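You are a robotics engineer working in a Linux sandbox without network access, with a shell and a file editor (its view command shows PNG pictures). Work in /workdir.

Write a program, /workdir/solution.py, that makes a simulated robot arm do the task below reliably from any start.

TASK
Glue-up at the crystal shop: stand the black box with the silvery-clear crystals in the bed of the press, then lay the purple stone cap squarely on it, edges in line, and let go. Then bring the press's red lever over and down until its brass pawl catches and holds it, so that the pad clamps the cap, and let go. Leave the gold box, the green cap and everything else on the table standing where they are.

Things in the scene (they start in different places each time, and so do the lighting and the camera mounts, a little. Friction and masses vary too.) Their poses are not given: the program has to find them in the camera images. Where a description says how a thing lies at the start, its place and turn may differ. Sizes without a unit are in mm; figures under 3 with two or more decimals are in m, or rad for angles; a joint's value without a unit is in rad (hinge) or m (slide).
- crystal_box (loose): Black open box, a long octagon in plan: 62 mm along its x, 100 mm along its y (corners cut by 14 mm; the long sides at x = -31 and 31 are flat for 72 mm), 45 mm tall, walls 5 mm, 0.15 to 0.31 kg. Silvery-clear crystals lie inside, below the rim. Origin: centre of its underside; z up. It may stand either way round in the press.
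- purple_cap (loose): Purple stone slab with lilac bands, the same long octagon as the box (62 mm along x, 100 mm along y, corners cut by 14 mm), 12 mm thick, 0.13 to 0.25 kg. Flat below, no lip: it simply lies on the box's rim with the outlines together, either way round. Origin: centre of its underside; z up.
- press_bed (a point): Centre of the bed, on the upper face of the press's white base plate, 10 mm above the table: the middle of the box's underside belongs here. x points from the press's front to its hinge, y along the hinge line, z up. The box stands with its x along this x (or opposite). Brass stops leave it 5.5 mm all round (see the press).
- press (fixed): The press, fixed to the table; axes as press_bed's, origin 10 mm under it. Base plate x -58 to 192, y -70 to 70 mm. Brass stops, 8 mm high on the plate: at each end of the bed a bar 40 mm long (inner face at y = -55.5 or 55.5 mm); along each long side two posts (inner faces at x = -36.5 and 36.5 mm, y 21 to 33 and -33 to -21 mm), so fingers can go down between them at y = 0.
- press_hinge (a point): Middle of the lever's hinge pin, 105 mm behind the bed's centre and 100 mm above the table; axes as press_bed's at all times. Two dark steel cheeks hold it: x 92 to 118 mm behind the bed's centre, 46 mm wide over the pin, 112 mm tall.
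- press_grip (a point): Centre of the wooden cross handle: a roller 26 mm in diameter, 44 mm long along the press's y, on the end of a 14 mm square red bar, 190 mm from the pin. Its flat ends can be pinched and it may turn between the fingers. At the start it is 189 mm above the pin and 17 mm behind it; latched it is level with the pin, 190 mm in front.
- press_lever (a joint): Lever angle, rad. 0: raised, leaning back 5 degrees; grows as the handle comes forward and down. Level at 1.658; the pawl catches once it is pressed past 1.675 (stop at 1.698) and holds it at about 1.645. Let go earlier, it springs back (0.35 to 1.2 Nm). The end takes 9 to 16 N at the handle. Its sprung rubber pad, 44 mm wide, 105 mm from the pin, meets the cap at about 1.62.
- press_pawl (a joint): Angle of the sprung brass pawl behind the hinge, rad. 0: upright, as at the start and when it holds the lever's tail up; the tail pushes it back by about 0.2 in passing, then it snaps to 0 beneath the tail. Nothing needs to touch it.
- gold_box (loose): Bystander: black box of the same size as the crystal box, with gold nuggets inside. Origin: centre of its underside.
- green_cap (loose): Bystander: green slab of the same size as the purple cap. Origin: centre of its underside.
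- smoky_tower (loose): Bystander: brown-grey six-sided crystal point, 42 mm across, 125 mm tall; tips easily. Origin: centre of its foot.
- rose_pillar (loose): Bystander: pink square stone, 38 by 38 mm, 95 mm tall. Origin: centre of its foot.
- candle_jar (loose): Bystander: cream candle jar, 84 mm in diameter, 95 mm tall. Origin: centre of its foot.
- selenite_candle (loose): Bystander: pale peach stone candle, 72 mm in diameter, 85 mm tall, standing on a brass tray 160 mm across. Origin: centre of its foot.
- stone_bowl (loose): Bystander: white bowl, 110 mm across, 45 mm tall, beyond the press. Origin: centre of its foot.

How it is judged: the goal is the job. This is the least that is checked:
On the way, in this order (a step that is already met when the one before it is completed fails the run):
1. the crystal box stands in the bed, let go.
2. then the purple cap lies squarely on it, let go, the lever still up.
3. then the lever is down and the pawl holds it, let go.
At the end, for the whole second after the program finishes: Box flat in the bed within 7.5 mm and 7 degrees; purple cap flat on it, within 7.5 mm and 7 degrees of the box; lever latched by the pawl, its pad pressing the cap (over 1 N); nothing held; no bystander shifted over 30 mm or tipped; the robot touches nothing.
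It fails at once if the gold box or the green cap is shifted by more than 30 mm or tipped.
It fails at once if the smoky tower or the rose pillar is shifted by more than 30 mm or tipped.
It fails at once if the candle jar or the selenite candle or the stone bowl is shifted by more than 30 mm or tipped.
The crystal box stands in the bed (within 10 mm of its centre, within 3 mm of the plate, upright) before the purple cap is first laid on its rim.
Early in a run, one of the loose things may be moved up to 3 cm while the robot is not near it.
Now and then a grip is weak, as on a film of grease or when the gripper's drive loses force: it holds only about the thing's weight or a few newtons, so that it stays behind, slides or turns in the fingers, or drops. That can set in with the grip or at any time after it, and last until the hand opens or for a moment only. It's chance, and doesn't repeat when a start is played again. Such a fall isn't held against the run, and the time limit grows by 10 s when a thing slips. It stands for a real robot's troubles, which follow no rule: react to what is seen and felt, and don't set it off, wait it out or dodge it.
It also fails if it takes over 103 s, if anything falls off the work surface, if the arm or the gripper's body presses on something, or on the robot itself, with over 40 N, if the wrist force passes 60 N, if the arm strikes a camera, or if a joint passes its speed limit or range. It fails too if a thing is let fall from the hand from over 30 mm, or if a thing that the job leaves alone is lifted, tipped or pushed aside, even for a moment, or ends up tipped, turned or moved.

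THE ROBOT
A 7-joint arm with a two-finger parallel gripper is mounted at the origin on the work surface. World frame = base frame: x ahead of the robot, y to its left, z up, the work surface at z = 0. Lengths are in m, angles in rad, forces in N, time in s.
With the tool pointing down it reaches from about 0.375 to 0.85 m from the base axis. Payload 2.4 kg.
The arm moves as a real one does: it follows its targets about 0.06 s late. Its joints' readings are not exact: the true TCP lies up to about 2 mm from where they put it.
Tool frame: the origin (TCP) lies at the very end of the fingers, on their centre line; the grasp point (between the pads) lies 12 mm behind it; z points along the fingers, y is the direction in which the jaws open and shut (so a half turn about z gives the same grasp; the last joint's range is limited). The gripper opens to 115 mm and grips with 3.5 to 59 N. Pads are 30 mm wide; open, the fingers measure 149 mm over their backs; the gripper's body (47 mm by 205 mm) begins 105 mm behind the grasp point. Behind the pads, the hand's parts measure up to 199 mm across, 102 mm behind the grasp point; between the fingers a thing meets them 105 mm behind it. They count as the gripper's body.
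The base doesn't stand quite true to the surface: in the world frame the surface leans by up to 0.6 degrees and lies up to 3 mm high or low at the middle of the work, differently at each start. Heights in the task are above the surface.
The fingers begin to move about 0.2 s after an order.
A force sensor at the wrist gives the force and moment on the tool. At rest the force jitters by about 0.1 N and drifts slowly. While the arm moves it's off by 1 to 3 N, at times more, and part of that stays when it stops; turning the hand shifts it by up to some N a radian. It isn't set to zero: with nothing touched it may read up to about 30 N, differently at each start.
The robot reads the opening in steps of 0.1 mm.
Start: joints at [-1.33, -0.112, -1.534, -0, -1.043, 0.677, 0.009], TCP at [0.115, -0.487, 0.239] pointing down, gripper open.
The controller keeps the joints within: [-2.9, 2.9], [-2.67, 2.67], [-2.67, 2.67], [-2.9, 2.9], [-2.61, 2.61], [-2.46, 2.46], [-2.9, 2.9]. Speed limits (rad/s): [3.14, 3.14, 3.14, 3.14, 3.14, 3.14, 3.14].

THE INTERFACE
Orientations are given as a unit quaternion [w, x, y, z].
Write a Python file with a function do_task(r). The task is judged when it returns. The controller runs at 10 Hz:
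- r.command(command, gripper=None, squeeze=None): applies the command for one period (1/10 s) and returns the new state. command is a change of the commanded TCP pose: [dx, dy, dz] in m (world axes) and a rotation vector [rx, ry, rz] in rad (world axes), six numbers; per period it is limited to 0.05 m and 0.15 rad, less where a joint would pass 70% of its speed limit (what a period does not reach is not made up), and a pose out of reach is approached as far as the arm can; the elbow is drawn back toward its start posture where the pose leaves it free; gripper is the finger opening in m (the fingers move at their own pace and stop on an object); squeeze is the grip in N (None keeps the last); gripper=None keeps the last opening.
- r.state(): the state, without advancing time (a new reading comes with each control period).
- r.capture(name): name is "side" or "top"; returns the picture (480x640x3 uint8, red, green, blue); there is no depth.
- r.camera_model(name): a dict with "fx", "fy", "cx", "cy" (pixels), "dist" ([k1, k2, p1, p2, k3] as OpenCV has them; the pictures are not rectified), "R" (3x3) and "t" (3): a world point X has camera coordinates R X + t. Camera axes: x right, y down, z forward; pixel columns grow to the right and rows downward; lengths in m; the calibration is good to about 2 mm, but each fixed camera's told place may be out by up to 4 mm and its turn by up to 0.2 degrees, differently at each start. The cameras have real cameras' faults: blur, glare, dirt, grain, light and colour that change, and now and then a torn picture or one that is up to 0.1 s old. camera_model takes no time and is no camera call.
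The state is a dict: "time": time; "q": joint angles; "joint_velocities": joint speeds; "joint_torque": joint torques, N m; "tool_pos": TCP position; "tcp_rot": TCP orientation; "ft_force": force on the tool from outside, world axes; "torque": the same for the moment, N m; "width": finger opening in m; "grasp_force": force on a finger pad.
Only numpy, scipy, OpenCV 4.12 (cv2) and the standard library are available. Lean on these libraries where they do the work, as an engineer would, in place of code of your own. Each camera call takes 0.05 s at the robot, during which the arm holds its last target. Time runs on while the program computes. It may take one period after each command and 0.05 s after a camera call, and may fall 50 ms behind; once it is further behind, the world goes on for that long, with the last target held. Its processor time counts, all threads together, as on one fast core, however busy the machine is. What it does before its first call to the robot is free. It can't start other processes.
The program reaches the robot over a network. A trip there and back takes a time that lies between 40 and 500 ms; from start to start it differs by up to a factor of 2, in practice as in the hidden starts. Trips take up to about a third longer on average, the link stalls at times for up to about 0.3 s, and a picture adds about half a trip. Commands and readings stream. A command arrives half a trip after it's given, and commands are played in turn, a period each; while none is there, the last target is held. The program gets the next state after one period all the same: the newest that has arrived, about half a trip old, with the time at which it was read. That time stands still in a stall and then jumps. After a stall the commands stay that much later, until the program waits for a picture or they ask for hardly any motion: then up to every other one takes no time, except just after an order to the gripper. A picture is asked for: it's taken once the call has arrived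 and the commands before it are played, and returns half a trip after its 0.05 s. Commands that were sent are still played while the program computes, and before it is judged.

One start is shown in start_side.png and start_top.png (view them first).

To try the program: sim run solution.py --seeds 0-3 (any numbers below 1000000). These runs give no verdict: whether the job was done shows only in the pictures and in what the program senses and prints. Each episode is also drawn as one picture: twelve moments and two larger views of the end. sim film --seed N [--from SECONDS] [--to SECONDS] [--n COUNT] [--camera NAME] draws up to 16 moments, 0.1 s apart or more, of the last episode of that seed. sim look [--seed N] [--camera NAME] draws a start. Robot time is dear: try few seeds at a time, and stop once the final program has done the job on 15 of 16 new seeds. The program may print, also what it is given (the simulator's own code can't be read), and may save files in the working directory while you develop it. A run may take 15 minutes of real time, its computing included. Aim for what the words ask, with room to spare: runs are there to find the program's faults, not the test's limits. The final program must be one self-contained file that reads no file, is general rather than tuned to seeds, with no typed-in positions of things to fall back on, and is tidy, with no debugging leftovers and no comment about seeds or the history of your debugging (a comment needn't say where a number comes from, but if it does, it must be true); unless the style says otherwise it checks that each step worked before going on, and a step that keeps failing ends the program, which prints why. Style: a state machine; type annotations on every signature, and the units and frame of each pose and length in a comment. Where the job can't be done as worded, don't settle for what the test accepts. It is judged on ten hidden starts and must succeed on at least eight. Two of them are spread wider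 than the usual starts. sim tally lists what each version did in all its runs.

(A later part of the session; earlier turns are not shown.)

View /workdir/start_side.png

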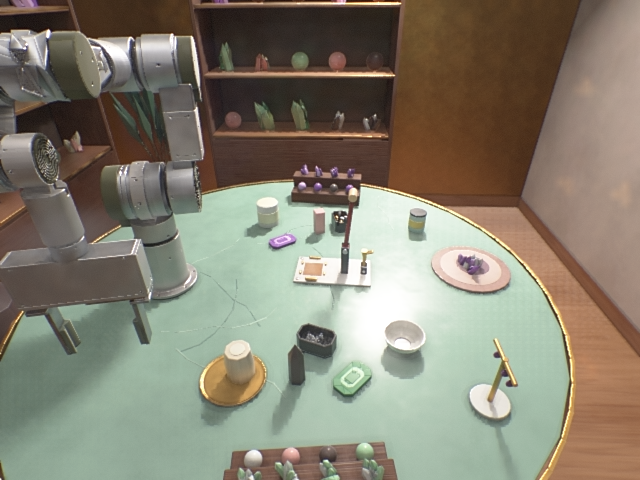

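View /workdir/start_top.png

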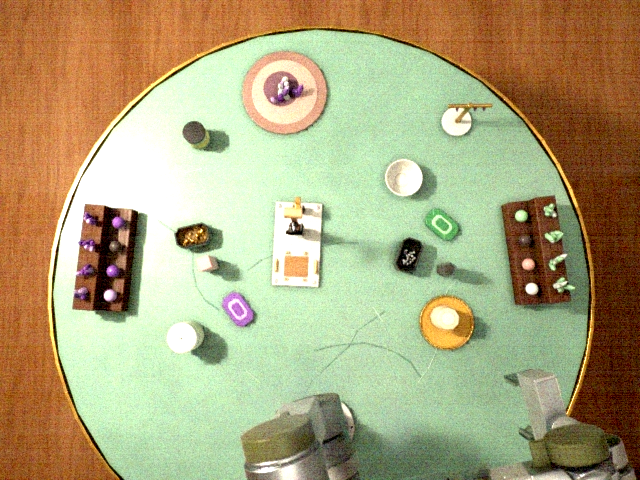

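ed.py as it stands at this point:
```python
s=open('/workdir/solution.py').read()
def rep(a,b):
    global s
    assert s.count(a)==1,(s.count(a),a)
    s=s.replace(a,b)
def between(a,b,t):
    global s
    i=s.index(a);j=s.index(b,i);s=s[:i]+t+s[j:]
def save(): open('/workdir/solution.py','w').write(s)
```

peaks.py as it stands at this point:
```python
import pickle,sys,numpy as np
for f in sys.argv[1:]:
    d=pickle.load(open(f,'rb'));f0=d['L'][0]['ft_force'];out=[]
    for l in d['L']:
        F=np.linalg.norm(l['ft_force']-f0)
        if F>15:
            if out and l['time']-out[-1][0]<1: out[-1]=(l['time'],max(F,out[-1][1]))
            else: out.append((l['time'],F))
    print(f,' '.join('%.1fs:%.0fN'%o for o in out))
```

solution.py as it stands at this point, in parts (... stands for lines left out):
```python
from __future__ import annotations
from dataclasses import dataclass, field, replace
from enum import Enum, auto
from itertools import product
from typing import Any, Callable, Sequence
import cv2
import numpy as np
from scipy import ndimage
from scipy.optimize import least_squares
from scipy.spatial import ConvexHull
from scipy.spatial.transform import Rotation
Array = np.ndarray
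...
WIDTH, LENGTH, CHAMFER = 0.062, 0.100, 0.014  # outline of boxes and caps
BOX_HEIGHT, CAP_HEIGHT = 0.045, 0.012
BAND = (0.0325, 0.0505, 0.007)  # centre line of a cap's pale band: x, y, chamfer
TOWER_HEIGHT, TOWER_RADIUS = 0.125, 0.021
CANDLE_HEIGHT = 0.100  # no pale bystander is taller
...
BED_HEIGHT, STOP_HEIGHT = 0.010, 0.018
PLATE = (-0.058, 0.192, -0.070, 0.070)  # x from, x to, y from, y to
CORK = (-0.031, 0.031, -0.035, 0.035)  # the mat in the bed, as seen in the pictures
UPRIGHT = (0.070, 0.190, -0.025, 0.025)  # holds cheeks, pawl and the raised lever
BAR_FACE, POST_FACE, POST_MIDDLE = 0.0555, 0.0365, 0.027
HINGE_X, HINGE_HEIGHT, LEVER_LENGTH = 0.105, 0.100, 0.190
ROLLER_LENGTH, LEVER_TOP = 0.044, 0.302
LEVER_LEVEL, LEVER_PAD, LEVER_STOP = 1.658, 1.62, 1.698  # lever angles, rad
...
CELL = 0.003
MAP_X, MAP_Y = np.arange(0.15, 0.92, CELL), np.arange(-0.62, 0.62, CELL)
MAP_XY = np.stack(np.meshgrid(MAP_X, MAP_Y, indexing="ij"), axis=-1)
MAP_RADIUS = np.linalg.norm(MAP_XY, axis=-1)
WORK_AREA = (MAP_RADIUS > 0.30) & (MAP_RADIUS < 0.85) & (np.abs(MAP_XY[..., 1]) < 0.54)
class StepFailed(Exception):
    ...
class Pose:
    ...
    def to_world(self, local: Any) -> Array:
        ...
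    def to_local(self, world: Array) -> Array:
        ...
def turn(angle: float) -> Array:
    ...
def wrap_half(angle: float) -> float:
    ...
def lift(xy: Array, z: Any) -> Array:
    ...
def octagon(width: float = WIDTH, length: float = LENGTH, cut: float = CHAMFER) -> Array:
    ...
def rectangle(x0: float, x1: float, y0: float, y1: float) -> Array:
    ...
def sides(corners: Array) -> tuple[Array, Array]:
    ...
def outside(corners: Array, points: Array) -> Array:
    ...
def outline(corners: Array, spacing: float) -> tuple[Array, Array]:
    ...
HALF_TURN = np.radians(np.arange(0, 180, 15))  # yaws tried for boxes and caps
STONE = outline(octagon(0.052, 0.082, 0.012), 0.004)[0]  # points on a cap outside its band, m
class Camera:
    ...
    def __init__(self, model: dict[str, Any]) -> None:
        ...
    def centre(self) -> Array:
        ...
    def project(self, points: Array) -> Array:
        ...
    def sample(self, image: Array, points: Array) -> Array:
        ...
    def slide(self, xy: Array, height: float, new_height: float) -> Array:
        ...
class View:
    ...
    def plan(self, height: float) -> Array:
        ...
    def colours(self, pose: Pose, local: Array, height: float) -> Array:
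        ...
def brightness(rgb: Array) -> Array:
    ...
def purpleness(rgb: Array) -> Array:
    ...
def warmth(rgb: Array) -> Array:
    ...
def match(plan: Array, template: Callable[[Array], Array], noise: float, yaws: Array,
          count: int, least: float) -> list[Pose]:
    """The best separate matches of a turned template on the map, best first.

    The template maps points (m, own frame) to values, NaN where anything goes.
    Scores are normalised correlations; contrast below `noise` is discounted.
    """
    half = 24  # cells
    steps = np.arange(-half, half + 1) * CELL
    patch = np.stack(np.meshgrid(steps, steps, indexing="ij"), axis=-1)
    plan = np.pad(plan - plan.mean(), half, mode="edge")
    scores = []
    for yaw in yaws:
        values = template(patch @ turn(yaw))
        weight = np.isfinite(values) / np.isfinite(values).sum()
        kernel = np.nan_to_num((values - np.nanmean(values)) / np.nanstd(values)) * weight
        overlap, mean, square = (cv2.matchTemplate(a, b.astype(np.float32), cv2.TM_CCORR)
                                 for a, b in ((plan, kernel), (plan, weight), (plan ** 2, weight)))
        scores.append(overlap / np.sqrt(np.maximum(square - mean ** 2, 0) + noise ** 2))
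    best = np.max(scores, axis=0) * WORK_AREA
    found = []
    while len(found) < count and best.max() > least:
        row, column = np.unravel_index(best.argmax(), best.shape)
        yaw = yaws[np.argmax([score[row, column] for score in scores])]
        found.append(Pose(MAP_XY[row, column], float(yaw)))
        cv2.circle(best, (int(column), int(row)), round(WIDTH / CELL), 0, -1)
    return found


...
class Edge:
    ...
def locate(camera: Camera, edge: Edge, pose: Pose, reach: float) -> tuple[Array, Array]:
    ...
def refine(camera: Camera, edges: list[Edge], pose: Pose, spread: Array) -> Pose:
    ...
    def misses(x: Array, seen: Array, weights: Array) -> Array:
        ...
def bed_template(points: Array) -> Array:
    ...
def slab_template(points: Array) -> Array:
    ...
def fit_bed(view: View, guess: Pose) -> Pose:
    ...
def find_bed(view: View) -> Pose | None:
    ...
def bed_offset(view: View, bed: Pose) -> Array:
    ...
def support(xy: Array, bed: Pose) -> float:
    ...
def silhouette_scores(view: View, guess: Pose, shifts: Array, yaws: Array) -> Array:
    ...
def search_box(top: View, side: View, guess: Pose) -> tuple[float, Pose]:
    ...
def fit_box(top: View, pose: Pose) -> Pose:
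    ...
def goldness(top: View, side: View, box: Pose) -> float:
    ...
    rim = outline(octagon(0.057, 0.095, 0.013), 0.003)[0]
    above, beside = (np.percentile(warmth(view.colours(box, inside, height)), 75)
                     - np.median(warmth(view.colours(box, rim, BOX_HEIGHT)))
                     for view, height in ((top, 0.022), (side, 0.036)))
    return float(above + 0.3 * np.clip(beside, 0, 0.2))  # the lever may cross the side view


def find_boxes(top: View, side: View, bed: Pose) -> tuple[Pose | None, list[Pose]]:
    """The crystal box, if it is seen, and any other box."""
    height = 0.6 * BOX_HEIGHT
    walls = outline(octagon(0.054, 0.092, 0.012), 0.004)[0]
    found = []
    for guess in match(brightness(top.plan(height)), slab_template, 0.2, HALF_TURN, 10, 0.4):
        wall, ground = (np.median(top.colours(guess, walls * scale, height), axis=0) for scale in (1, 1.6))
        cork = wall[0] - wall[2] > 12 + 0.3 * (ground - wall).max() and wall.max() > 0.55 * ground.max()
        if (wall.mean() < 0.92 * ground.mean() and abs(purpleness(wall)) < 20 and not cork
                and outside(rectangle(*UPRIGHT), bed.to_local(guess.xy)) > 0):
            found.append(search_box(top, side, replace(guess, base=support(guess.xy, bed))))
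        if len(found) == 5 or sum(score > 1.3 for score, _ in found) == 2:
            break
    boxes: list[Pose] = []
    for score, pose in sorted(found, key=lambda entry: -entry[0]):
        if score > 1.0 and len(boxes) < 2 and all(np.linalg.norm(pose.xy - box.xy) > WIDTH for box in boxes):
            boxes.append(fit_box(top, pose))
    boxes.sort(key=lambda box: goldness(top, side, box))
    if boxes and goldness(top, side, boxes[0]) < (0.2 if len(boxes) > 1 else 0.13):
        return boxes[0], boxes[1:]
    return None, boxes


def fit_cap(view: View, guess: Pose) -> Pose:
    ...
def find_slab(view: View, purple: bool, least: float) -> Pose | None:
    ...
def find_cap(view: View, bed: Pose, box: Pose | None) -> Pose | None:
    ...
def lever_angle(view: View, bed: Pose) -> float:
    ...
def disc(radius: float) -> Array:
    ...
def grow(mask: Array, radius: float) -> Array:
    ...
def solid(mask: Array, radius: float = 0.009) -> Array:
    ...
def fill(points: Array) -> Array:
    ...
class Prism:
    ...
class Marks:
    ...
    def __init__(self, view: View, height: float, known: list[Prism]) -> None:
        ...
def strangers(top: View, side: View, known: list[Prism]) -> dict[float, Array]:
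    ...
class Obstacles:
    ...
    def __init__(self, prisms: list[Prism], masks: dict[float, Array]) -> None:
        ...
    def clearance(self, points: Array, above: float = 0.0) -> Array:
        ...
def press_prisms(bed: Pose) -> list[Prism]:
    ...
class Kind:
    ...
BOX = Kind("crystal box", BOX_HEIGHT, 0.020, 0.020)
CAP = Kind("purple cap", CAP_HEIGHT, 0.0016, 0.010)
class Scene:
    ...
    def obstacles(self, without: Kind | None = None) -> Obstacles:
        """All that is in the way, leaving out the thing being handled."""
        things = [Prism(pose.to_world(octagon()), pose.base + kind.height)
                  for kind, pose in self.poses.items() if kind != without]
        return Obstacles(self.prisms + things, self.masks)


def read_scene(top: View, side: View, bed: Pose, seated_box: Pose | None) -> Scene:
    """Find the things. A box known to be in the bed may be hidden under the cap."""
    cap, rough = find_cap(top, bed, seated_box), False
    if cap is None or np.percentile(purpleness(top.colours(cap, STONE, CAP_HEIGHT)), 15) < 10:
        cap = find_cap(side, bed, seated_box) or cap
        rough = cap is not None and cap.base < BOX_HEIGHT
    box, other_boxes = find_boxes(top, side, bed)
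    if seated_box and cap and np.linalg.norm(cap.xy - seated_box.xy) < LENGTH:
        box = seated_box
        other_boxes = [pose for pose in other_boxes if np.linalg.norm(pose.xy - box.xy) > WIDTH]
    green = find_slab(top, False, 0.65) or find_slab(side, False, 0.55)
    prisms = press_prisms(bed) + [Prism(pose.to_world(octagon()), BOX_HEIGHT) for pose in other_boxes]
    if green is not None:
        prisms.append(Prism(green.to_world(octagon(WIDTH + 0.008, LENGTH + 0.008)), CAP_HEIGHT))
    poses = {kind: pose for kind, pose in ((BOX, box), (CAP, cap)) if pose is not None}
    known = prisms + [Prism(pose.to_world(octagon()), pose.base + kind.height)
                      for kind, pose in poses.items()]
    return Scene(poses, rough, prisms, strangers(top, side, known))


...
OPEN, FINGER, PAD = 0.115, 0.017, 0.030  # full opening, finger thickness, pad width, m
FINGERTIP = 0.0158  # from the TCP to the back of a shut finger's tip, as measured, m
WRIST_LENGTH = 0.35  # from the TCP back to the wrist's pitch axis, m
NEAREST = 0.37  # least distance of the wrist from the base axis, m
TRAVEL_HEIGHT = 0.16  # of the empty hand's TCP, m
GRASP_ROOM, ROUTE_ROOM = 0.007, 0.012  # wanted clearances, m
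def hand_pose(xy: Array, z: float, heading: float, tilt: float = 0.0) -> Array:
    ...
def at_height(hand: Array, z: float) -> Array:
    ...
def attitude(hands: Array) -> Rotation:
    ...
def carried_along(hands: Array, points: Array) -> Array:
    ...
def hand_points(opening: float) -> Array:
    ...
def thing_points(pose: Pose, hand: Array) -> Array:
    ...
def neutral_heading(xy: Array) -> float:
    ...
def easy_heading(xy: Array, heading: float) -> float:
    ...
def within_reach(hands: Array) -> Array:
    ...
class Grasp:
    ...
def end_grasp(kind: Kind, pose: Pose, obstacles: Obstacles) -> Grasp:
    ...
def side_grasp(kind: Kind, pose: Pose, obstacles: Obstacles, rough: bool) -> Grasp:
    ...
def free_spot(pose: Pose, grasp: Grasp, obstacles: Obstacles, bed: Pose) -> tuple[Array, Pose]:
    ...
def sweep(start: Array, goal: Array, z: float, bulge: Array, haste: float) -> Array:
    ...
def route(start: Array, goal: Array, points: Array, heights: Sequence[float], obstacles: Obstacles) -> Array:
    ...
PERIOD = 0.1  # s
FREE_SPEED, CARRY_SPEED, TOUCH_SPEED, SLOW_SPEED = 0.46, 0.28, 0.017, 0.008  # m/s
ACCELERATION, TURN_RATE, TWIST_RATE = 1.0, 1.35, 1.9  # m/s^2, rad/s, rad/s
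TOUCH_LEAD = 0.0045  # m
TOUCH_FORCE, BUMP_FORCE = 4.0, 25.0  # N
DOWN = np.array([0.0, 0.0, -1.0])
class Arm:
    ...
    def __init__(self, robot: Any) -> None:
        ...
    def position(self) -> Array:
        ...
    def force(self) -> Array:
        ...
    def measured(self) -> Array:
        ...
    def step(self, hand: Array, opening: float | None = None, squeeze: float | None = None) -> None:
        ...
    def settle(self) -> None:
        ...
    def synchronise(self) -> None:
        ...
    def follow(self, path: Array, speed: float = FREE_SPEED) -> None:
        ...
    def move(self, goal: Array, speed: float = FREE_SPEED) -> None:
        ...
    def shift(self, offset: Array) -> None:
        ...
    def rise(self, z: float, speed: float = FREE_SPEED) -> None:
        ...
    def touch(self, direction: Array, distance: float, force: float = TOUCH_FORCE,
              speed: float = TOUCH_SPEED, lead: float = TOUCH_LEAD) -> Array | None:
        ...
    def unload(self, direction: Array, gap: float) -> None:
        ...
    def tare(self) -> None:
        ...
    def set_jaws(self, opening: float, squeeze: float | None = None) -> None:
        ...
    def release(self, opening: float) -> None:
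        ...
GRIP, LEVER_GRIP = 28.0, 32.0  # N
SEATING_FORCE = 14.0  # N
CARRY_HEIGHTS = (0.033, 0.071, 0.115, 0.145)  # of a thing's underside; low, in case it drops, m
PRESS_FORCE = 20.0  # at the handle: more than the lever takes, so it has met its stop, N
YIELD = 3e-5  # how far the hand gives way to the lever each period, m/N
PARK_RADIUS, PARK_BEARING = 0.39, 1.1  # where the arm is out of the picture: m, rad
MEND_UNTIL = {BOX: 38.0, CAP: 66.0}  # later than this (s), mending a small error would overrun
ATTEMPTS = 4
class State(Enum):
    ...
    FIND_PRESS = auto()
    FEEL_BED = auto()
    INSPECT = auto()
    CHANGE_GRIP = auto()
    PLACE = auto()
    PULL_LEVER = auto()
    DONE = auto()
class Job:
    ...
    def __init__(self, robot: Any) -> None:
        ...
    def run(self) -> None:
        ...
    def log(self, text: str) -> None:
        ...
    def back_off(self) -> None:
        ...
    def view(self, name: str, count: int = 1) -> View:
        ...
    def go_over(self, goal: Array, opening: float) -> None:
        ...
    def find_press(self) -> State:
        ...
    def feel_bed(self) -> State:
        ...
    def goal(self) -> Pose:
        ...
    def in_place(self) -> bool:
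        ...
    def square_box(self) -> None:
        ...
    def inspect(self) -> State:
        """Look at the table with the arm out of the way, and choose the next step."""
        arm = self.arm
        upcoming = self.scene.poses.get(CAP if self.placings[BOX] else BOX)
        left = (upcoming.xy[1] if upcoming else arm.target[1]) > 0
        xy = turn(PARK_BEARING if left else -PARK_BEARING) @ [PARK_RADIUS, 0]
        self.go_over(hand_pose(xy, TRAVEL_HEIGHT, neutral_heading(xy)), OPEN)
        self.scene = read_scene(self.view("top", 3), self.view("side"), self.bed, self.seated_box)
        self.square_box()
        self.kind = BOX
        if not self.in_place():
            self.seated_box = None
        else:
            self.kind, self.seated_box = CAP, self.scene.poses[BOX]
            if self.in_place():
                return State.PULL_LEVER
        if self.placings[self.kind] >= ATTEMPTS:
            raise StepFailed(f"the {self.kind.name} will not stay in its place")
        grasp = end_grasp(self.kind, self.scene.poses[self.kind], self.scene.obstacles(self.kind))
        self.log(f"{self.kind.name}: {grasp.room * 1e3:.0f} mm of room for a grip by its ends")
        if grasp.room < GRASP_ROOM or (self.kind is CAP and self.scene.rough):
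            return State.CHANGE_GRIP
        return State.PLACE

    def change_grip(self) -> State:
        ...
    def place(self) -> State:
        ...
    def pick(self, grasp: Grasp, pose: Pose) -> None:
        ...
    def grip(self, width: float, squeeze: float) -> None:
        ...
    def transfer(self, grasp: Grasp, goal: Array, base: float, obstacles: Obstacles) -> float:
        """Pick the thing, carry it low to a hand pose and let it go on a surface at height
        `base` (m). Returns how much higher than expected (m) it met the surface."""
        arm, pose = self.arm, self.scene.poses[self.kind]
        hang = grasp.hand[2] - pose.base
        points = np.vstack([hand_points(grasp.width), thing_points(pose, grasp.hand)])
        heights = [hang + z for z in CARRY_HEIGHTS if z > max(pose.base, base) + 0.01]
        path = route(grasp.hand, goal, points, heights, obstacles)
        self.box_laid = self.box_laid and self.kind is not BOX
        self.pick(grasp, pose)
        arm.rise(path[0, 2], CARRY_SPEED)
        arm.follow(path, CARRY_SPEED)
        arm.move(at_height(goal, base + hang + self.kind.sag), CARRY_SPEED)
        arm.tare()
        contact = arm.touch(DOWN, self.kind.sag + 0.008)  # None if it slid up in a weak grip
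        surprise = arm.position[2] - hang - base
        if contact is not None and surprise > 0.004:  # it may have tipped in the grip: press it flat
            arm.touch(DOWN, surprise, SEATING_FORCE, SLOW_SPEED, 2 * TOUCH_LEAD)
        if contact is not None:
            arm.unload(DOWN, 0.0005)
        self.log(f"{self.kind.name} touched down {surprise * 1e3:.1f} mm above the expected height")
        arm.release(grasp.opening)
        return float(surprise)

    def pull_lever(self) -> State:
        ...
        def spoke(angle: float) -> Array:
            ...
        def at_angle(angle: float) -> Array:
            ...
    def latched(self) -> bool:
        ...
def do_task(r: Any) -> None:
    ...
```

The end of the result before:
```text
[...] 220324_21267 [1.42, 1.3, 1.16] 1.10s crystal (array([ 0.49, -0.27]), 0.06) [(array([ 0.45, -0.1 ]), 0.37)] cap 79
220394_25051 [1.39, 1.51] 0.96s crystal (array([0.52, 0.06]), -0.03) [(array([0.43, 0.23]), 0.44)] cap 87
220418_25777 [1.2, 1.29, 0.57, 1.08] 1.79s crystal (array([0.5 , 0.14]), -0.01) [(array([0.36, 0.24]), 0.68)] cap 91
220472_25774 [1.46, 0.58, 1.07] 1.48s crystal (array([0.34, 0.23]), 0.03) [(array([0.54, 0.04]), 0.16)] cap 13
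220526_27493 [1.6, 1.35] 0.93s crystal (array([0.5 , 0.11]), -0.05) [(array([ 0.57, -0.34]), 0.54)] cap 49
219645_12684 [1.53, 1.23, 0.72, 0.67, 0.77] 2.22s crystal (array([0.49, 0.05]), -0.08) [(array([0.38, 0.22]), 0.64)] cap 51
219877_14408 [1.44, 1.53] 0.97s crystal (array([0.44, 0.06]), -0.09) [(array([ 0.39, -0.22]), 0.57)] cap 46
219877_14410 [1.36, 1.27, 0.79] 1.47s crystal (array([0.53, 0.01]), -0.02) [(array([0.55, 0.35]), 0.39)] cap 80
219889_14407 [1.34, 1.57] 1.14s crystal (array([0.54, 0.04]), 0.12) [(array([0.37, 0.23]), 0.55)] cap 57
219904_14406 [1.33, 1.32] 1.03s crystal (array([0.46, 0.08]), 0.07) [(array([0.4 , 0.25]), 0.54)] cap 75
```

```bash
cd /workdir; python - <<'E'
from ed import *
rep('''def find_boxes(top: View, side: View, bed: Pose) -> tuple[Pose | None, list[Pose]]:
    """The crystal box, if it is seen, and any other box."""''','''def find_boxes(top: View, side: View, bed: Pose, cap: Pose | None = None,
               expected: Pose | None = None) -> tuple[Pose | None, list[Pose]]:
    """The crystal box, if it is seen, and any other box.

    The cap's place is passed over; where the box is expected is tried even if it looks faint.
    """''')
between("    found = []\n    for guess in match(brightness","    boxes: list[Pose] = []",'''
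    def plausible(guess: Pose) -> bool:
        wall, ground = (np.median(top.colours(guess, walls * scale, height), axis=0) for scale in (1, 1.6))
        cork = wall[0] - wall[2] > 12 + 0.3 * (ground - wall).max() and wall.max() > 0.55 * ground.max()
        return (wall.mean() < 0.92 * ground.mean() and abs(purpleness(wall)) < 20 and not cork
                and outside(rectangle(*UPRIGHT), bed.to_local(guess.xy)) > 0)

    matches = match(brightness(top.plan(height)), slab_template, 0.2, HALF_TURN, 10, 0.4)
    guesses = [guess for guess in matches if plausible(guess)][:5] + ([expected] if expected else [])
    found = []
    for guess in guesses:
        if cap is None or np.linalg.norm(guess.xy - cap.xy) > 0.7 * WIDTH:
            found.append(search_box(top, side, replace(guess, base=support(guess.xy, bed))))
        if sum(score > 1.22 for score, _ in found) == 2:
            break
''')
rep("bed: Pose, seated_box: Pose | None) -> Scene:","bed: Pose, seated_box: Pose | None,\n               expected_box: Pose | None) -> Scene:")
rep("    box, other_boxes = find_boxes(top, side, bed)\n","    box, other_boxes = find_boxes(top, side, bed, cap, expected_box)\n")
rep('''        self.scene = read_scene(self.view("top", 3), self.view("side"), self.bed, self.seated_box)
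''','''        expected = self.bed if self.box_laid else self.scene.poses.get(BOX)
        self.scene = read_scene(self.view("top", 3), self.view("side"), self.bed, self.seated_box, expected)
''')
save()
E
mv logs/* old/; cat solution.py wrap.txt > dev.py; cat > go.sh <<'E'
cd /workdir; sim run ${2:-dev.py} --seeds $1 | grep -vE "FIND_PRESS$|FEEL_BED$|INSPECT$|drawn|printed|PLACE$|PULL_LEVER$|/logs/" | sed 's/(forces.*)://; s/ mm above the expected height//; s/ of room for a grip by its ends/ room/'
E
sh go.sh 9,11,14,15;  python peaks.py logs/*; python inbed.py logs/* >/dev/null; python - <<'E'
import pickle,glob
d=pickle.load(open(sorted(glob.glob('/workdir/logs/*'))[0],'rb'))
print(' '.join('%.1f:%s(%.1f)'%t for t in d['T'] if t[1]!='step' or t[2]>.25))
E
```

View /workdir/pics/z.png

```text
seed 9: ran (61.33 s, 1.77 s of it while the program computed)
  peaks  {'wrist_N': 25.9, 'joint_speed': 0.59}
     12.8 s  bed felt [-6.2 -0.4] mm from where it was seen, table at -1.1 mm
     15.5 s  crystal box: 33 mm room
     27.9 s  crystal box touched down -1.2
     31.1 s  crystal box is off by [-0.2  0. ] mm, 0.0 degrees
     31.1 s  purple cap: 36 mm room
     43.1 s  purple cap touched down 0.1
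     46.3 s  purple cap is off by [-1.2 -1.9] mm, -1.1 degrees
     59.7 s  lever seen at 1.65 rad
     59.7 s  done: the cap is clamped on the box
seed 11: ran (65.95 s, 1.96 s of it while the program computed)
  peaks  {'wrist_N': 25.32, 'joint_speed': 0.34}
     13.4 s  bed felt [4.3 1.4] mm from where it was seen, table at -3.8 mm
     16.3 s  crystal box: 34 mm room
     30.1 s  crystal box touched down 0.2
     33.5 s  crystal box is off by [ 1.1 -0. ] mm, 0.0 degrees
     33.5 s  purple cap: 16 mm room
     46.7 s  purple cap touched down 6.6
     50.1 s  purple cap is off by [ 0.  -1.8] mm, -2.8 degrees
     64.2 s  lever seen at 1.70 rad
     64.2 s  done: the cap is clamped on the box
seed 14: ran (63.43 s, 2.03 s of it while the program computed)
  peaks  {'wrist_N': 28.75, 'joint_speed': 0.35}
     13.0 s  bed felt [ 1.8 -2.5] mm from where it was seen, table at -1.6 mm
     16.0 s  crystal box: 46 mm room
     28.9 s  crystal box touched down -2.9
     32.4 s  crystal box is off by [-1.8  0. ] mm, 0.0 degrees
     32.4 s  purple cap: 71 mm room
     44.5 s  purple cap touched down -0.1
     47.9 s  purple cap is off by [-0.7  0.7] mm, 0.5 degrees
     61.8 s  lever seen at 1.65 rad
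     61.8 s  done: the cap is clamped on the box
seed 15: ran (63.83 s, 1.72 s of it while the program computed)
  peaks  {'wrist_N': 28.78, 'joint_speed': 0.57}
     13.5 s  bed felt [ 1.3 -2.3] mm from where it was seen, table at -4.0 mm
     16.6 s  crystal box: 72 mm room
     30.0 s  crystal box touched down -2.1
     33.4 s  crystal box is off by [-0.6  0. ] mm, 0.0 degrees
     33.4 s  purple cap: 28 mm room
     45.8 s  purple cap touched down 0.4
     49.1 s  purple cap is off by [-0.3 -0.2] mm, -0.1 degrees
     62.2 s  lever seen at 1.65 rad
     62.2 s  done: the cap is clamped on the box
4 run
logs/220910_3485.pkl 7.9s:29N 28.9s:22N 39.0s:28N 44.8s:20N 60.7s:27N
logs/220910_3486.pkl 7.5s:22N 27.1s:20N 36.0s:23N 42.1s:24N 58.3s:26N
logs/220911_3483.pkl 7.8s:28N 27.9s:22N 38.2s:26N 43.7s:20N 60.3s:30N
logs/220918_3481.pkl 8.5s:23N 29.0s:17N 39.2s:26N 45.7s:22N 62.7s:25N
0.0:rise(1.7) 1.8:follow(1.8) 3.6:move(0.7) 4.3:synchronise(0.9) 5.2:move(0.4) 5.6:tare(0.5) 6.1:touch(1.6) 7.7:unload(1.1) 8.8:touch(1.6) 10.4:unload(0.7) 11.1:touch(1.4) 12.5:unload(1.0) 13.5:rise(1.3) 14.9:follow(1.7) 16.6:rise(0.0) 16.6:step(1.5) 18.1:follow(2.0) 20.1:move(0.7) 20.8:tare(0.8) 21.6:touch(1.0) 22.6:move(0.6) 23.2:settle(0.3) 23.5:set_jaws(0.6) 24.1:rise(0.8) 24.9:follow(1.0) 25.9:move(0.2) 26.1:tare(0.5) 26.6:touch(2.1) 28.7:unload(1.3) 30.0:set_jaws(0.6) 30.6:rise(1.2) 31.9:follow(1.5) 33.4:rise(0.0) 33.4:step(1.6) 35.0:follow(0.9) 35.9:move(0.8) 36.7:tare(0.3) 37.0:touch(1.8) 38.8:unload(1.1) 39.9:set_jaws(0.7) 40.6:rise(1.0) 41.6:follow(1.4) 43.0:move(0.2) 43.2:tare(0.4) 43.6:touch(1.0) 44.6:unload(1.2) 45.8:set_jaws(0.6) 46.4:rise(1.1) 47.6:follow(1.5) 49.1:rise(2.1) 51.2:follow(1.7) 52.9:move(0.5) 53.4:tare(0.4) 53.8:set_jaws(0.7) 58.0:touch(2.6) 60.6:move(0.2) 60.8:set_jaws(0.7) 61.5:move(0.7)
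```

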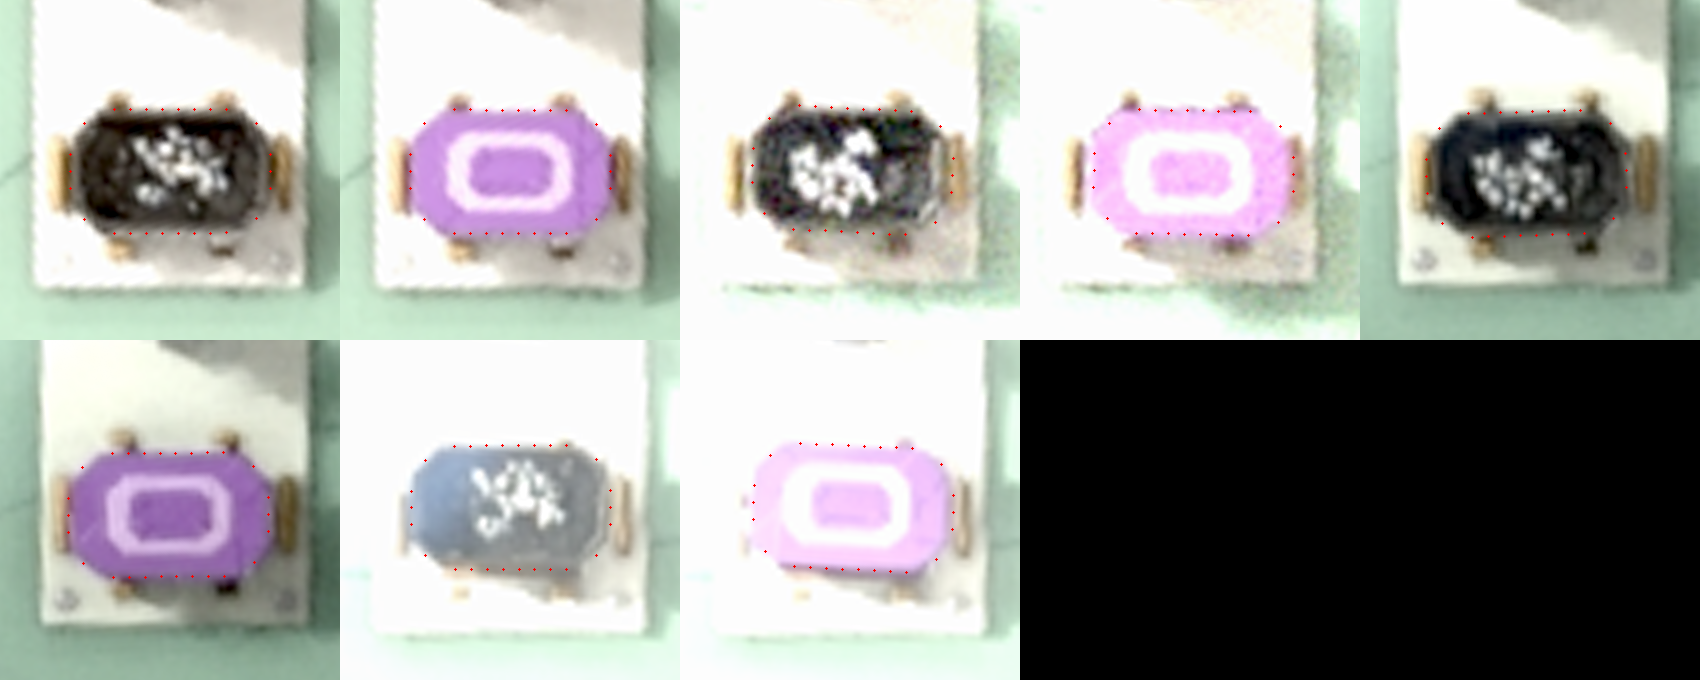

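```bash
cd /workdir && wc -l solution.py && sed -n 1,450p solution.py
```

```bash
cd /workdir && sed -n 451,850p solution.py
```

```bash
cd /workdir && sed -n 851,1300p solution.py; cat wrap.txt go.sh; sim tally
```

```text
1219 solution.py
from __future__ import annotations

from dataclasses import dataclass, field, replace
from enum import Enum, auto
from itertools import product
from typing import Any, Callable, Sequence

import cv2
import numpy as np
from scipy import ndimage
from scipy.optimize import least_squares
from scipy.spatial import ConvexHull
from scipy.spatial.transform import Rotation

Array = np.ndarray

# ---------------------------------------------------------------- geometry
# Things, in m, in their own frames.
WIDTH, LENGTH, CHAMFER = 0.062, 0.100, 0.014  # outline of boxes and caps
BOX_HEIGHT, CAP_HEIGHT = 0.045, 0.012
BAND = (0.0325, 0.0505, 0.007)  # centre line of a cap's pale band: x, y, chamfer
TOWER_HEIGHT, TOWER_RADIUS = 0.125, 0.021
CANDLE_HEIGHT = 0.100  # no pale bystander is taller

# The press, in m, in the bed frame; heights are above the table.
BED_HEIGHT, STOP_HEIGHT = 0.010, 0.018
PLATE = (-0.058, 0.192, -0.070, 0.070)  # x from, x to, y from, y to
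CORK = (-0.031, 0.031, -0.035, 0.035)  # the mat in the bed, as seen in the pictures
UPRIGHT = (0.070, 0.190, -0.025, 0.025)  # holds cheeks, pawl and the raised lever
BAR_FACE, POST_FACE, POST_MIDDLE = 0.0555, 0.0365, 0.027
HINGE_X, HINGE_HEIGHT, LEVER_LENGTH = 0.105, 0.100, 0.190
ROLLER_LENGTH, LEVER_TOP = 0.044, 0.302
LEVER_LEVEL, LEVER_PAD, LEVER_STOP = 1.658, 1.62, 1.698  # lever angles, rad

# The map of the table: world frame, rows along x, columns along y, m.
CELL = 0.003
MAP_X, MAP_Y = np.arange(0.15, 0.92, CELL), np.arange(-0.62, 0.62, CELL)
MAP_XY = np.stack(np.meshgrid(MAP_X, MAP_Y, indexing="ij"), axis=-1)
MAP_RADIUS = np.linalg.norm(MAP_XY, axis=-1)
WORK_AREA = (MAP_RADIUS > 0.30) & (MAP_RADIUS < 0.85) & (np.abs(MAP_XY[..., 1]) < 0.54)


class StepFailed(Exception):
    """A step did not work; the message says why."""


@dataclass(frozen=True)
class Pose:
    """A thing lying flat, in the world frame."""

    xy: Array  # centre, m
    yaw: float  # heading of its x axis, rad
    base: float = 0.0  # height of its underside above the table, m

    def to_world(self, local: Any) -> Array:
        """World xy (m) of points given in the thing's frame (m)."""
        return self.xy + np.asarray(local) @ turn(self.yaw).T

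    def to_local(self, world: Array) -> Array:
        """Points in the thing's frame (m) from world xy (m)."""
        return (world - self.xy) @ turn(self.yaw)


def turn(angle: float) -> Array:
    """Plane rotation matrix for an angle in rad."""
    return np.array([[np.cos(angle), -np.sin(angle)], [np.sin(angle), np.cos(angle)]])


def wrap_half(angle: float) -> float:
    """The angle (rad) modulo half turns, within a quarter turn of zero."""
    return (angle + np.pi / 2) % np.pi - np.pi / 2


def lift(xy: Array, z: Any) -> Array:
    """Points (..., 3) from xy (..., 2) and heights, all in m."""
    return np.concatenate([xy, np.broadcast_to(z, xy.shape[:-1])[..., None]], axis=-1)


def octagon(width: float = WIDTH, length: float = LENGTH, cut: float = CHAMFER) -> Array:
    """Corners (m, own frame) of a long octagon, anticlockwise."""
    a, b = width / 2, length / 2
    half = np.array([[a, cut - b], [a, b - cut], [a - cut, b], [cut - a, b]])
    return np.vstack([half, -half])


def rectangle(x0: float, x1: float, y0: float, y1: float) -> Array:
    """Corners (m) of a rectangle, anticlockwise."""
    return np.array([[x0, y0], [x1, y0], [x1, y1], [x0, y1]])


def sides(corners: Array) -> tuple[Array, Array]:
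    """The outward normals of a convex polygon's sides, and their lengths (m)."""
    along = np.roll(corners, -1, axis=0) - corners
    lengths = np.linalg.norm(along, axis=1)
    return along[:, ::-1] * [1, -1] / lengths[:, None], lengths


def outside(corners: Array, points: Array) -> Array:
    """How far (m) points lie outside a convex polygon's sides; negative inside."""
    normals, _ = sides(corners)
    return (points @ normals.T - (corners * normals).sum(axis=1)).max(axis=-1)


def outline(corners: Array, spacing: float) -> tuple[Array, Array]:
    """Points (m) along a polygon's sides, clear of the corners, and their normals."""
    points, normals = [], []
    for a, b, normal, length in zip(corners, np.roll(corners, -1, axis=0), *sides(corners)):
        shares = np.linspace(0, 1, max(round(length / spacing), 2) + 1)[1:-1]
        points.extend(a + shares[:, None] * (b - a))
        normals.extend([normal] * len(shares))
    return np.array(points), np.array(normals)


# ------------------------------------------------------------------ vision
HALF_TURN = np.radians(np.arange(0, 180, 15))  # yaws tried for boxes and caps
STONE = outline(octagon(0.052, 0.082, 0.012), 0.004)[0]  # points on a cap outside its band, m


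class Camera:
    """A fixed camera. Points are world xy and height above the table, in m."""

    def __init__(self, model: dict[str, Any]) -> None:
        self.model = model
        self.shift = np.zeros(3)  # added to a point to cancel calibration error, m

    @property
    def centre(self) -> Array:
        """Where the camera is (world frame, m)."""
        return -np.asarray(self.model["R"]).T @ self.model["t"] - self.shift

    def project(self, points: Array) -> Array:
        """Pixels (column, row) of points (..., 3)."""
        m = self.model
        local = (points + self.shift) @ np.asarray(m["R"]).T + m["t"]
        x, y = local[..., 0] / local[..., 2], local[..., 1] / local[..., 2]
        k1, k2, p1, p2, k3 = m["dist"]
        rr = x * x + y * y
        radial = 1 + rr * (k1 + rr * (k2 + rr * k3))
        u = x * radial + 2 * p1 * x * y + p2 * (rr + 2 * x * x)
        v = y * radial + 2 * p2 * x * y + p1 * (rr + 2 * y * y)
        return np.stack([m["fx"] * u + m["cx"], m["fy"] * v + m["cy"]], axis=-1)

    def sample(self, image: Array, points: Array) -> Array:
        """The picture's values at a two-dimensional array of points."""
        pixels = self.project(points).astype(np.float32)
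        return cv2.remap(image, pixels, None, cv2.INTER_LINEAR, borderMode=cv2.BORDER_REPLICATE)

    def slide(self, xy: Array, height: float, new_height: float) -> Array:
        """Where the sight line through xy at one height passes another (m)."""
        eye = self.centre
        return eye[:2] + (xy - eye[:2]) * (eye[2] - new_height) / (eye[2] - height)


@dataclass(frozen=True)
class View:
    """A picture (float RGB, 0 to 255) with the camera that took it."""

    camera: Camera
    image: Array

    def plan(self, height: float) -> Array:
        """The picture laid out on the map, true for things at this height (m)."""
        return self.camera.sample(self.image, lift(MAP_XY, height))

    def colours(self, pose: Pose, local: Array, height: float) -> Array:
        """RGB at points (m, the thing's frame) at a height (m) over its underside."""
        points = lift(pose.to_world(local), pose.base + height)
        return self.camera.sample(self.image, points[None])[0]


def brightness(rgb: Array) -> Array:
    """Compressed brightness, so that a black box stands out from its shadow."""
    return np.sqrt(rgb.mean(axis=-1) + 4)


def purpleness(rgb: Array) -> Array:
    """Positive on the purple cap, negative on the green one and on the table."""
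    return (rgb[..., 0] + rgb[..., 2]) / 2 - rgb[..., 1]


def warmth(rgb: Array) -> Array:
    """High on cork, brass and gold."""
    return (rgb[..., 0] - rgb[..., 2]) / (rgb[..., 0] + rgb[..., 2] + 20)


def match(plan: Array, template: Callable[[Array], Array], noise: float, yaws: Array,
          count: int, least: float) -> list[Pose]:
    """The best separate matches of a turned template on the map, best first.

    The template maps points (m, own frame) to values, NaN where anything goes.
    Scores are normalised correlations; contrast below `noise` is discounted.
    """
    half = 24  # cells
    steps = np.arange(-half, half + 1) * CELL
    patch = np.stack(np.meshgrid(steps, steps, indexing="ij"), axis=-1)
    plan = np.pad(plan - plan.mean(), half, mode="edge")
    scores = []
    for yaw in yaws:
        values = template(patch @ turn(yaw))
        weight = np.isfinite(values) / np.isfinite(values).sum()
        kernel = np.nan_to_num((values - np.nanmean(values)) / np.nanstd(values)) * weight
        overlap, mean, square = (cv2.matchTemplate(a, b.astype(np.float32), cv2.TM_CCORR)
                                 for a, b in ((plan, kernel), (plan, weight), (plan ** 2, weight)))
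        scores.append(overlap / np.sqrt(np.maximum(square - mean ** 2, 0) + noise ** 2))
    best = np.max(scores, axis=0) * WORK_AREA
    found = []
    while len(found) < count and best.max() > least:
        row, column = np.unravel_index(best.argmax(), best.shape)
        yaw = yaws[np.argmax([score[row, column] for score in scores])]
        found.append(Pose(MAP_XY[row, column], float(yaw)))
        cv2.circle(best, (int(column), int(row)), round(WIDTH / CELL), 0, -1)
    return found


@dataclass(frozen=True)
class Edge:
    """An outline to be found in a picture."""

    points: Array  # m, the thing's frame
    normals: Array
    heights: Any  # above the thing's underside, m
    feature: Array  # picture that rises outward across the edge, or peaks on a ridge
    weights: Any = 1.0
    ridge: bool = False


def locate(camera: Camera, edge: Edge, pose: Pose, reach: float) -> tuple[Array, Array]:
    """World points (m) of the edge within `reach` (m) of its place, and their weights."""
    step = 0.0005
    offsets = np.arange(-reach - 0.004, reach + 0.0041, step)
    local = edge.points[:, None] + offsets[:, None] * edge.normals[:, None]
    heights = pose.base + np.reshape(edge.heights, (-1, 1))
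    profiles = camera.sample(edge.feature, lift(pose.to_world(local), heights))
    response = ndimage.gaussian_filter1d(profiles, 3.0, axis=1, order=2 if edge.ridge else 1,
                                         mode="nearest") * (-1 if edge.ridge else 1)
    response[:, np.abs(offsets) > reach] = 0
    peak = np.maximum(response.max(axis=1), 1e-9)
    near = np.abs(offsets - offsets[response.argmax(axis=1), None]) < 0.004
    crest = np.maximum(response - 0.5 * peak[:, None], 0) * near + 1e-12
    shift = crest @ offsets / crest.sum(axis=1)
    weights = np.minimum(peak / np.percentile(peak, 70), 1) * edge.weights
    return pose.to_world(edge.points + shift[:, None] * edge.normals), weights


def refine(camera: Camera, edges: list[Edge], pose: Pose, spread: Array) -> Pose:
    """Fit a pose to edges, each of which may be swollen by about its `spread` (m)."""
    points = np.vstack([edge.points for edge in edges])
    normals = np.vstack([edge.normals for edge in edges])
    group = np.concatenate([np.full(len(edge.points), i) for i, edge in enumerate(edges)])

    def misses(x: Array, seen: Array, weights: Array) -> Array:
        gaps = ((Pose(x[:2], x[2]).to_local(seen) - points) * normals).sum(axis=1) - x[3:][group]
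        return np.concatenate([gaps * weights / 0.0007, x[3:] / spread])

    for reach in (0.007, 0.006, 0.005, 0.004):
        seen, weights = zip(*(locate(camera, edge, pose, reach) for edge in edges))
        start = np.concatenate([pose.xy, [pose.yaw], np.zeros(len(edges))])
        x = least_squares(misses, start, args=(np.vstack(seen), np.concatenate(weights)),
                          loss="soft_l1", x_scale="jac", max_nfev=15).x
        pose = Pose(x[:2], float(x[2]), pose.base)
    return pose


def bed_template(points: Array) -> Array:
    """Warmth of the bed: the cork mat and the two brass bars on the white plate."""
    cork = np.clip(0.5 - outside(rectangle(*CORK), points) / CELL, 0, 1)
    bars = np.clip(0.5 - outside(rectangle(0, 0.02, BAR_FACE, 0.062), np.abs(points)) / CELL, 0, 1)
    return np.where(outside(rectangle(-0.055, 0.055, -0.068, 0.068), points) < 0, cork + bars, np.nan)


def slab_template(points: Array) -> Array:
    """A box or cap whose border is lower than the ground, whatever is in its middle."""
    gap = outside(octagon(), points)
    return np.where((gap > -0.012) & (gap < 0.014), np.clip(gap / 0.003, -1, 1), np.nan)


def fit_bed(view: View, guess: Pose) -> Pose:
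    """Refine the bed: the cork gives its place, the plate's long sides its heading."""
    red, blue = view.image[..., 0].copy(), view.image[..., 2].copy()
    edges = [Edge(*outline(rectangle(*CORK), 0.005), 0.0, blue)]
    points, normals = outline(rectangle(*PLATE), 0.008)
    for normal in ((0, 1), (0, -1), (-1, 0)):
        side = normals @ normal > 0.5
        edges.append(Edge(points[side], normals[side], 0.0, -red))
    return refine(view.camera, edges, guess, np.array([0.002, 0.01, 0.01, 0.01]))


def find_bed(view: View) -> Pose | None:
    """The press's bed, if it is seen; its x axis points away from the robot."""
    yaws = np.radians(np.arange(-48, 49, 6))
    found = match(warmth(view.plan(BED_HEIGHT)), bed_template, 0.02, yaws, 1, 0.55)
    return fit_bed(view, replace(found[0], base=BED_HEIGHT)) if found else None


def bed_offset(view: View, bed: Pose) -> Array:
    """Where a picture shows the bed, less where it truly is (m); zero if it is not made out."""
    seen = find_bed(view)
    if seen is None or np.linalg.norm(seen.xy - bed.xy) > 0.025:
        return np.zeros(2)
    return seen.xy - bed.xy


def support(xy: Array, bed: Pose) -> float:
    """Height (m) on which a thing centred at world xy rests: the plate or the table."""
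    return BED_HEIGHT if outside(rectangle(*PLATE), bed.to_local(xy)) < 0 else 0.0


def silhouette_scores(view: View, guess: Pose, shifts: Array, yaws: Array) -> Array:
    """How well a box's silhouette lies on dark-to-bright edges, by yaw and shift.

    `shifts` (rows, columns, 2) are world xy offsets from the guess, in m.
    """
    step, half = 0.002, 90
    rim = guess.base + BOX_HEIGHT
    steps = np.arange(-half, half + 1) * step
    patch = guess.xy + np.stack(np.meshgrid(steps, steps, indexing="ij"), axis=-1)
    rgb = view.camera.sample(view.image, lift(patch, rim))
    plan = cv2.GaussianBlur(np.sqrt(np.maximum(2 * rgb[..., 1] - rgb[..., 0], 0) + 4), None, 0.8)
    slope = np.stack(np.gradient(plan), axis=-1)
    size = np.linalg.norm(slope, axis=-1, keepdims=True)
    slope /= size + 0.5 * np.percentile(size, 90) + 1e-3
    scores = []
    for yaw in yaws:
        corners = Pose(guess.xy, yaw).to_world(octagon())
        corners = np.vstack([corners, view.camera.slide(corners, guess.base, rim)])
        points, normals = outline(corners[ConvexHull(corners).vertices], 0.005)
        cells = np.rint((points - guess.xy + shifts[:, :, None]) / step).astype(int) + half
        cells = np.clip(cells, 0, 2 * half)
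        scores.append((slope[cells[..., 0], cells[..., 1]] * normals).sum(axis=-1).mean(axis=-1))
    return np.array(scores)


def search_box(top: View, side: View, guess: Pose) -> tuple[float, Pose]:
    """The best box silhouette near a guess, and its score (up to 2).

    It takes both cameras to tell a box from its shadow.
    """
    steps = np.arange(-0.036, 0.0361, 0.002)
    shifts = np.stack(np.meshgrid(steps, steps, indexing="ij"), axis=-1)
    yaws = guess.yaw + np.radians(np.arange(-35, 36, 5))
    above, beside = (silhouette_scores(view, guess, shifts, yaws) for view in (top, side))
    scores = above + ndimage.maximum_filter(beside, (1, 5, 7))  # the cameras disagree a little
    k, row, column = np.unravel_index(scores.argmax(), scores.shape)
    return float(scores.max()), Pose(guess.xy + shifts[row, column], float(yaws[k]), guess.base)


def fit_box(top: View, pose: Pose) -> Pose:
    """Refine a box on its rim. A wall that faces the camera merges with its reflection
    in the table, so it counts the less the more of it shows."""
    points, normals = outline(octagon(), 0.003)
    facing = ((pose.to_local(top.camera.centre[:2]) - points) * normals).sum(axis=1)
    edge = Edge(points, normals, np.where(facing > 0, 0.0, BOX_HEIGHT), top.image.mean(axis=-1),
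                1 / (1 + (np.maximum(facing, 0) / 0.06) ** 2))
    return refine(top.camera, [edge], pose, np.array([0.0002]))


def goldness(top: View, side: View, box: Pose) -> float:
    """How much warmer a box's contents are than its rim, which takes the light's colour."""
    ring = outline(octagon(0.036, 0.07, 0.008), 0.003)[0]
    inside = np.vstack([ring * share for share in (0.2, 0.4, 0.6, 0.8, 1.0)])
    rim = outline(octagon(0.057, 0.095, 0.013), 0.003)[0]
    above, beside = (np.percentile(warmth(view.colours(box, inside, height)), 75)
                     - np.median(warmth(view.colours(box, rim, BOX_HEIGHT)))
                     for view, height in ((top, 0.022), (side, 0.036)))
    return float(above + 0.3 * np.clip(beside, 0, 0.2))  # the lever may cross the side view


def find_boxes(top: View, side: View, bed: Pose, cap: Pose | None = None,
               expected: Pose | None = None) -> tuple[Pose | None, list[Pose]]:
    """The crystal box, if it is seen, and any other box.

    The cap's place is passed over; where the box is expected is tried even if it looks faint.
    """
    height = 0.6 * BOX_HEIGHT
    walls = outline(octagon(0.054, 0.092, 0.012), 0.004)[0]

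    def plausible(guess: Pose) -> bool:
        wall, ground = (np.median(top.colours(guess, walls * scale, height), axis=0) for scale in (1, 1.6))
        cork = wall[0] - wall[2] > 12 + 0.3 * (ground - wall).max() and wall.max() > 0.55 * ground.max()
        return (wall.mean() < 0.92 * ground.mean() and abs(purpleness(wall)) < 20 and not cork
                and outside(rectangle(*UPRIGHT), bed.to_local(guess.xy)) > 0)

    matches = match(brightness(top.plan(height)), slab_template, 0.2, HALF_TURN, 10, 0.4)
    guesses = [guess for guess in matches if plausible(guess)][:5] + ([expected] if expected else [])
    found = []
    for guess in guesses:
        if cap is None or np.linalg.norm(guess.xy - cap.xy) > 0.7 * WIDTH:
            found.append(search_box(top, side, replace(guess, base=support(guess.xy, bed))))
        if sum(score > 1.22 for score, _ in found) == 2:
            break
    boxes: list[Pose] = []
    for score, pose in sorted(found, key=lambda entry: -entry[0]):
        if score > 1.0 and len(boxes) < 2 and all(np.linalg.norm(pose.xy - box.xy) > WIDTH for box in boxes):
            boxes.append(fit_box(top, pose))
    boxes.sort(key=lambda box: goldness(top, side, box))
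    if boxes and goldness(top, side, boxes[0]) < (0.2 if len(boxes) > 1 else 0.13):
        return boxes[0], boxes[1:]
    return None, boxes


def fit_cap(view: View, guess: Pose) -> Pose:
    """Refine the purple cap on its outline and its band."""
    points, normals = outline(octagon(), 0.004)
    facing = ((guess.to_local(view.camera.centre[:2]) - points) * normals).sum(axis=1)
    rim = Edge(points, normals, np.where(facing > 0, 0.003, CAP_HEIGHT), -purpleness(view.image), 0.6)
    band = Edge(*outline(octagon(*BAND), 0.003), CAP_HEIGHT, view.image[..., 1].copy(), ridge=True)
    return refine(view.camera, [rim, band], guess, np.array([0.002, 0.002]))


def find_slab(view: View, purple: bool, least: float) -> Pose | None:
    """Roughly where the purple or the green cap is, if one matches better than `least`."""
    plan = purpleness(view.plan(CAP_HEIGHT)) * (-1 if purple else 1)
    for guess in match(plan, slab_template, 4.0, HALF_TURN, 4, least):
        red, green, blue = np.median(view.colours(guess, STONE, CAP_HEIGHT), axis=0)
        if (min(red, blue) > green + 6) if purple else (green > max(red, blue) + 12):
            return guess
    return None


def find_cap(view: View, bed: Pose, box: Pose | None) -> Pose | None:
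    """The purple cap, if it is seen. It may lie on the table, the plate or the box."""
    guess = find_slab(view, True, 0.55)
    if guess is None:
        return None
    base = support(guess.xy, bed)
    if box is not None and outside(octagon(), box.to_local(guess.xy)) < 0:
        base = box.base + BOX_HEIGHT
    xy = view.camera.slide(guess.xy, CAP_HEIGHT, base + CAP_HEIGHT)
    return fit_cap(view, Pose(xy, guess.yaw, base))


def lever_angle(view: View, bed: Pose) -> float:
    """The lever angle (rad) at which the side picture shows a thin red bar."""
    redness = (view.image[..., 0] - view.image[..., 1]) / (view.image.sum(axis=-1) + 30)
    along, across = np.meshgrid(np.linspace(0.04, 0.17, 20), np.arange(-12, 13) * 0.002)
    angles = np.linspace(0, LEVER_STOP, 35)
    scores = []
    for angle in angles:
        ahead, up = np.moveaxis(np.stack([along, across], axis=-1) @ turn(LEVER_LEVEL - angle).T, -1, 0)
        xy = bed.to_world(np.stack([HINGE_X - ahead, 0 * ahead], axis=-1))
        strip = view.camera.sample(redness, lift(xy, HINGE_HEIGHT + up))
        scores.append(np.median(strip[10:15].mean(axis=0) - np.maximum(strip[2], strip[-3])))
    return float(angles[np.argmax(scores)])


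# ---------------------------------------------------------------- obstacles
def disc(radius: float) -> Array:
    """A round kernel on the map; radius in m."""
    return cv2.getStructuringElement(cv2.MORPH_ELLIPSE, (2 * round(radius / CELL) + 1,) * 2)
```

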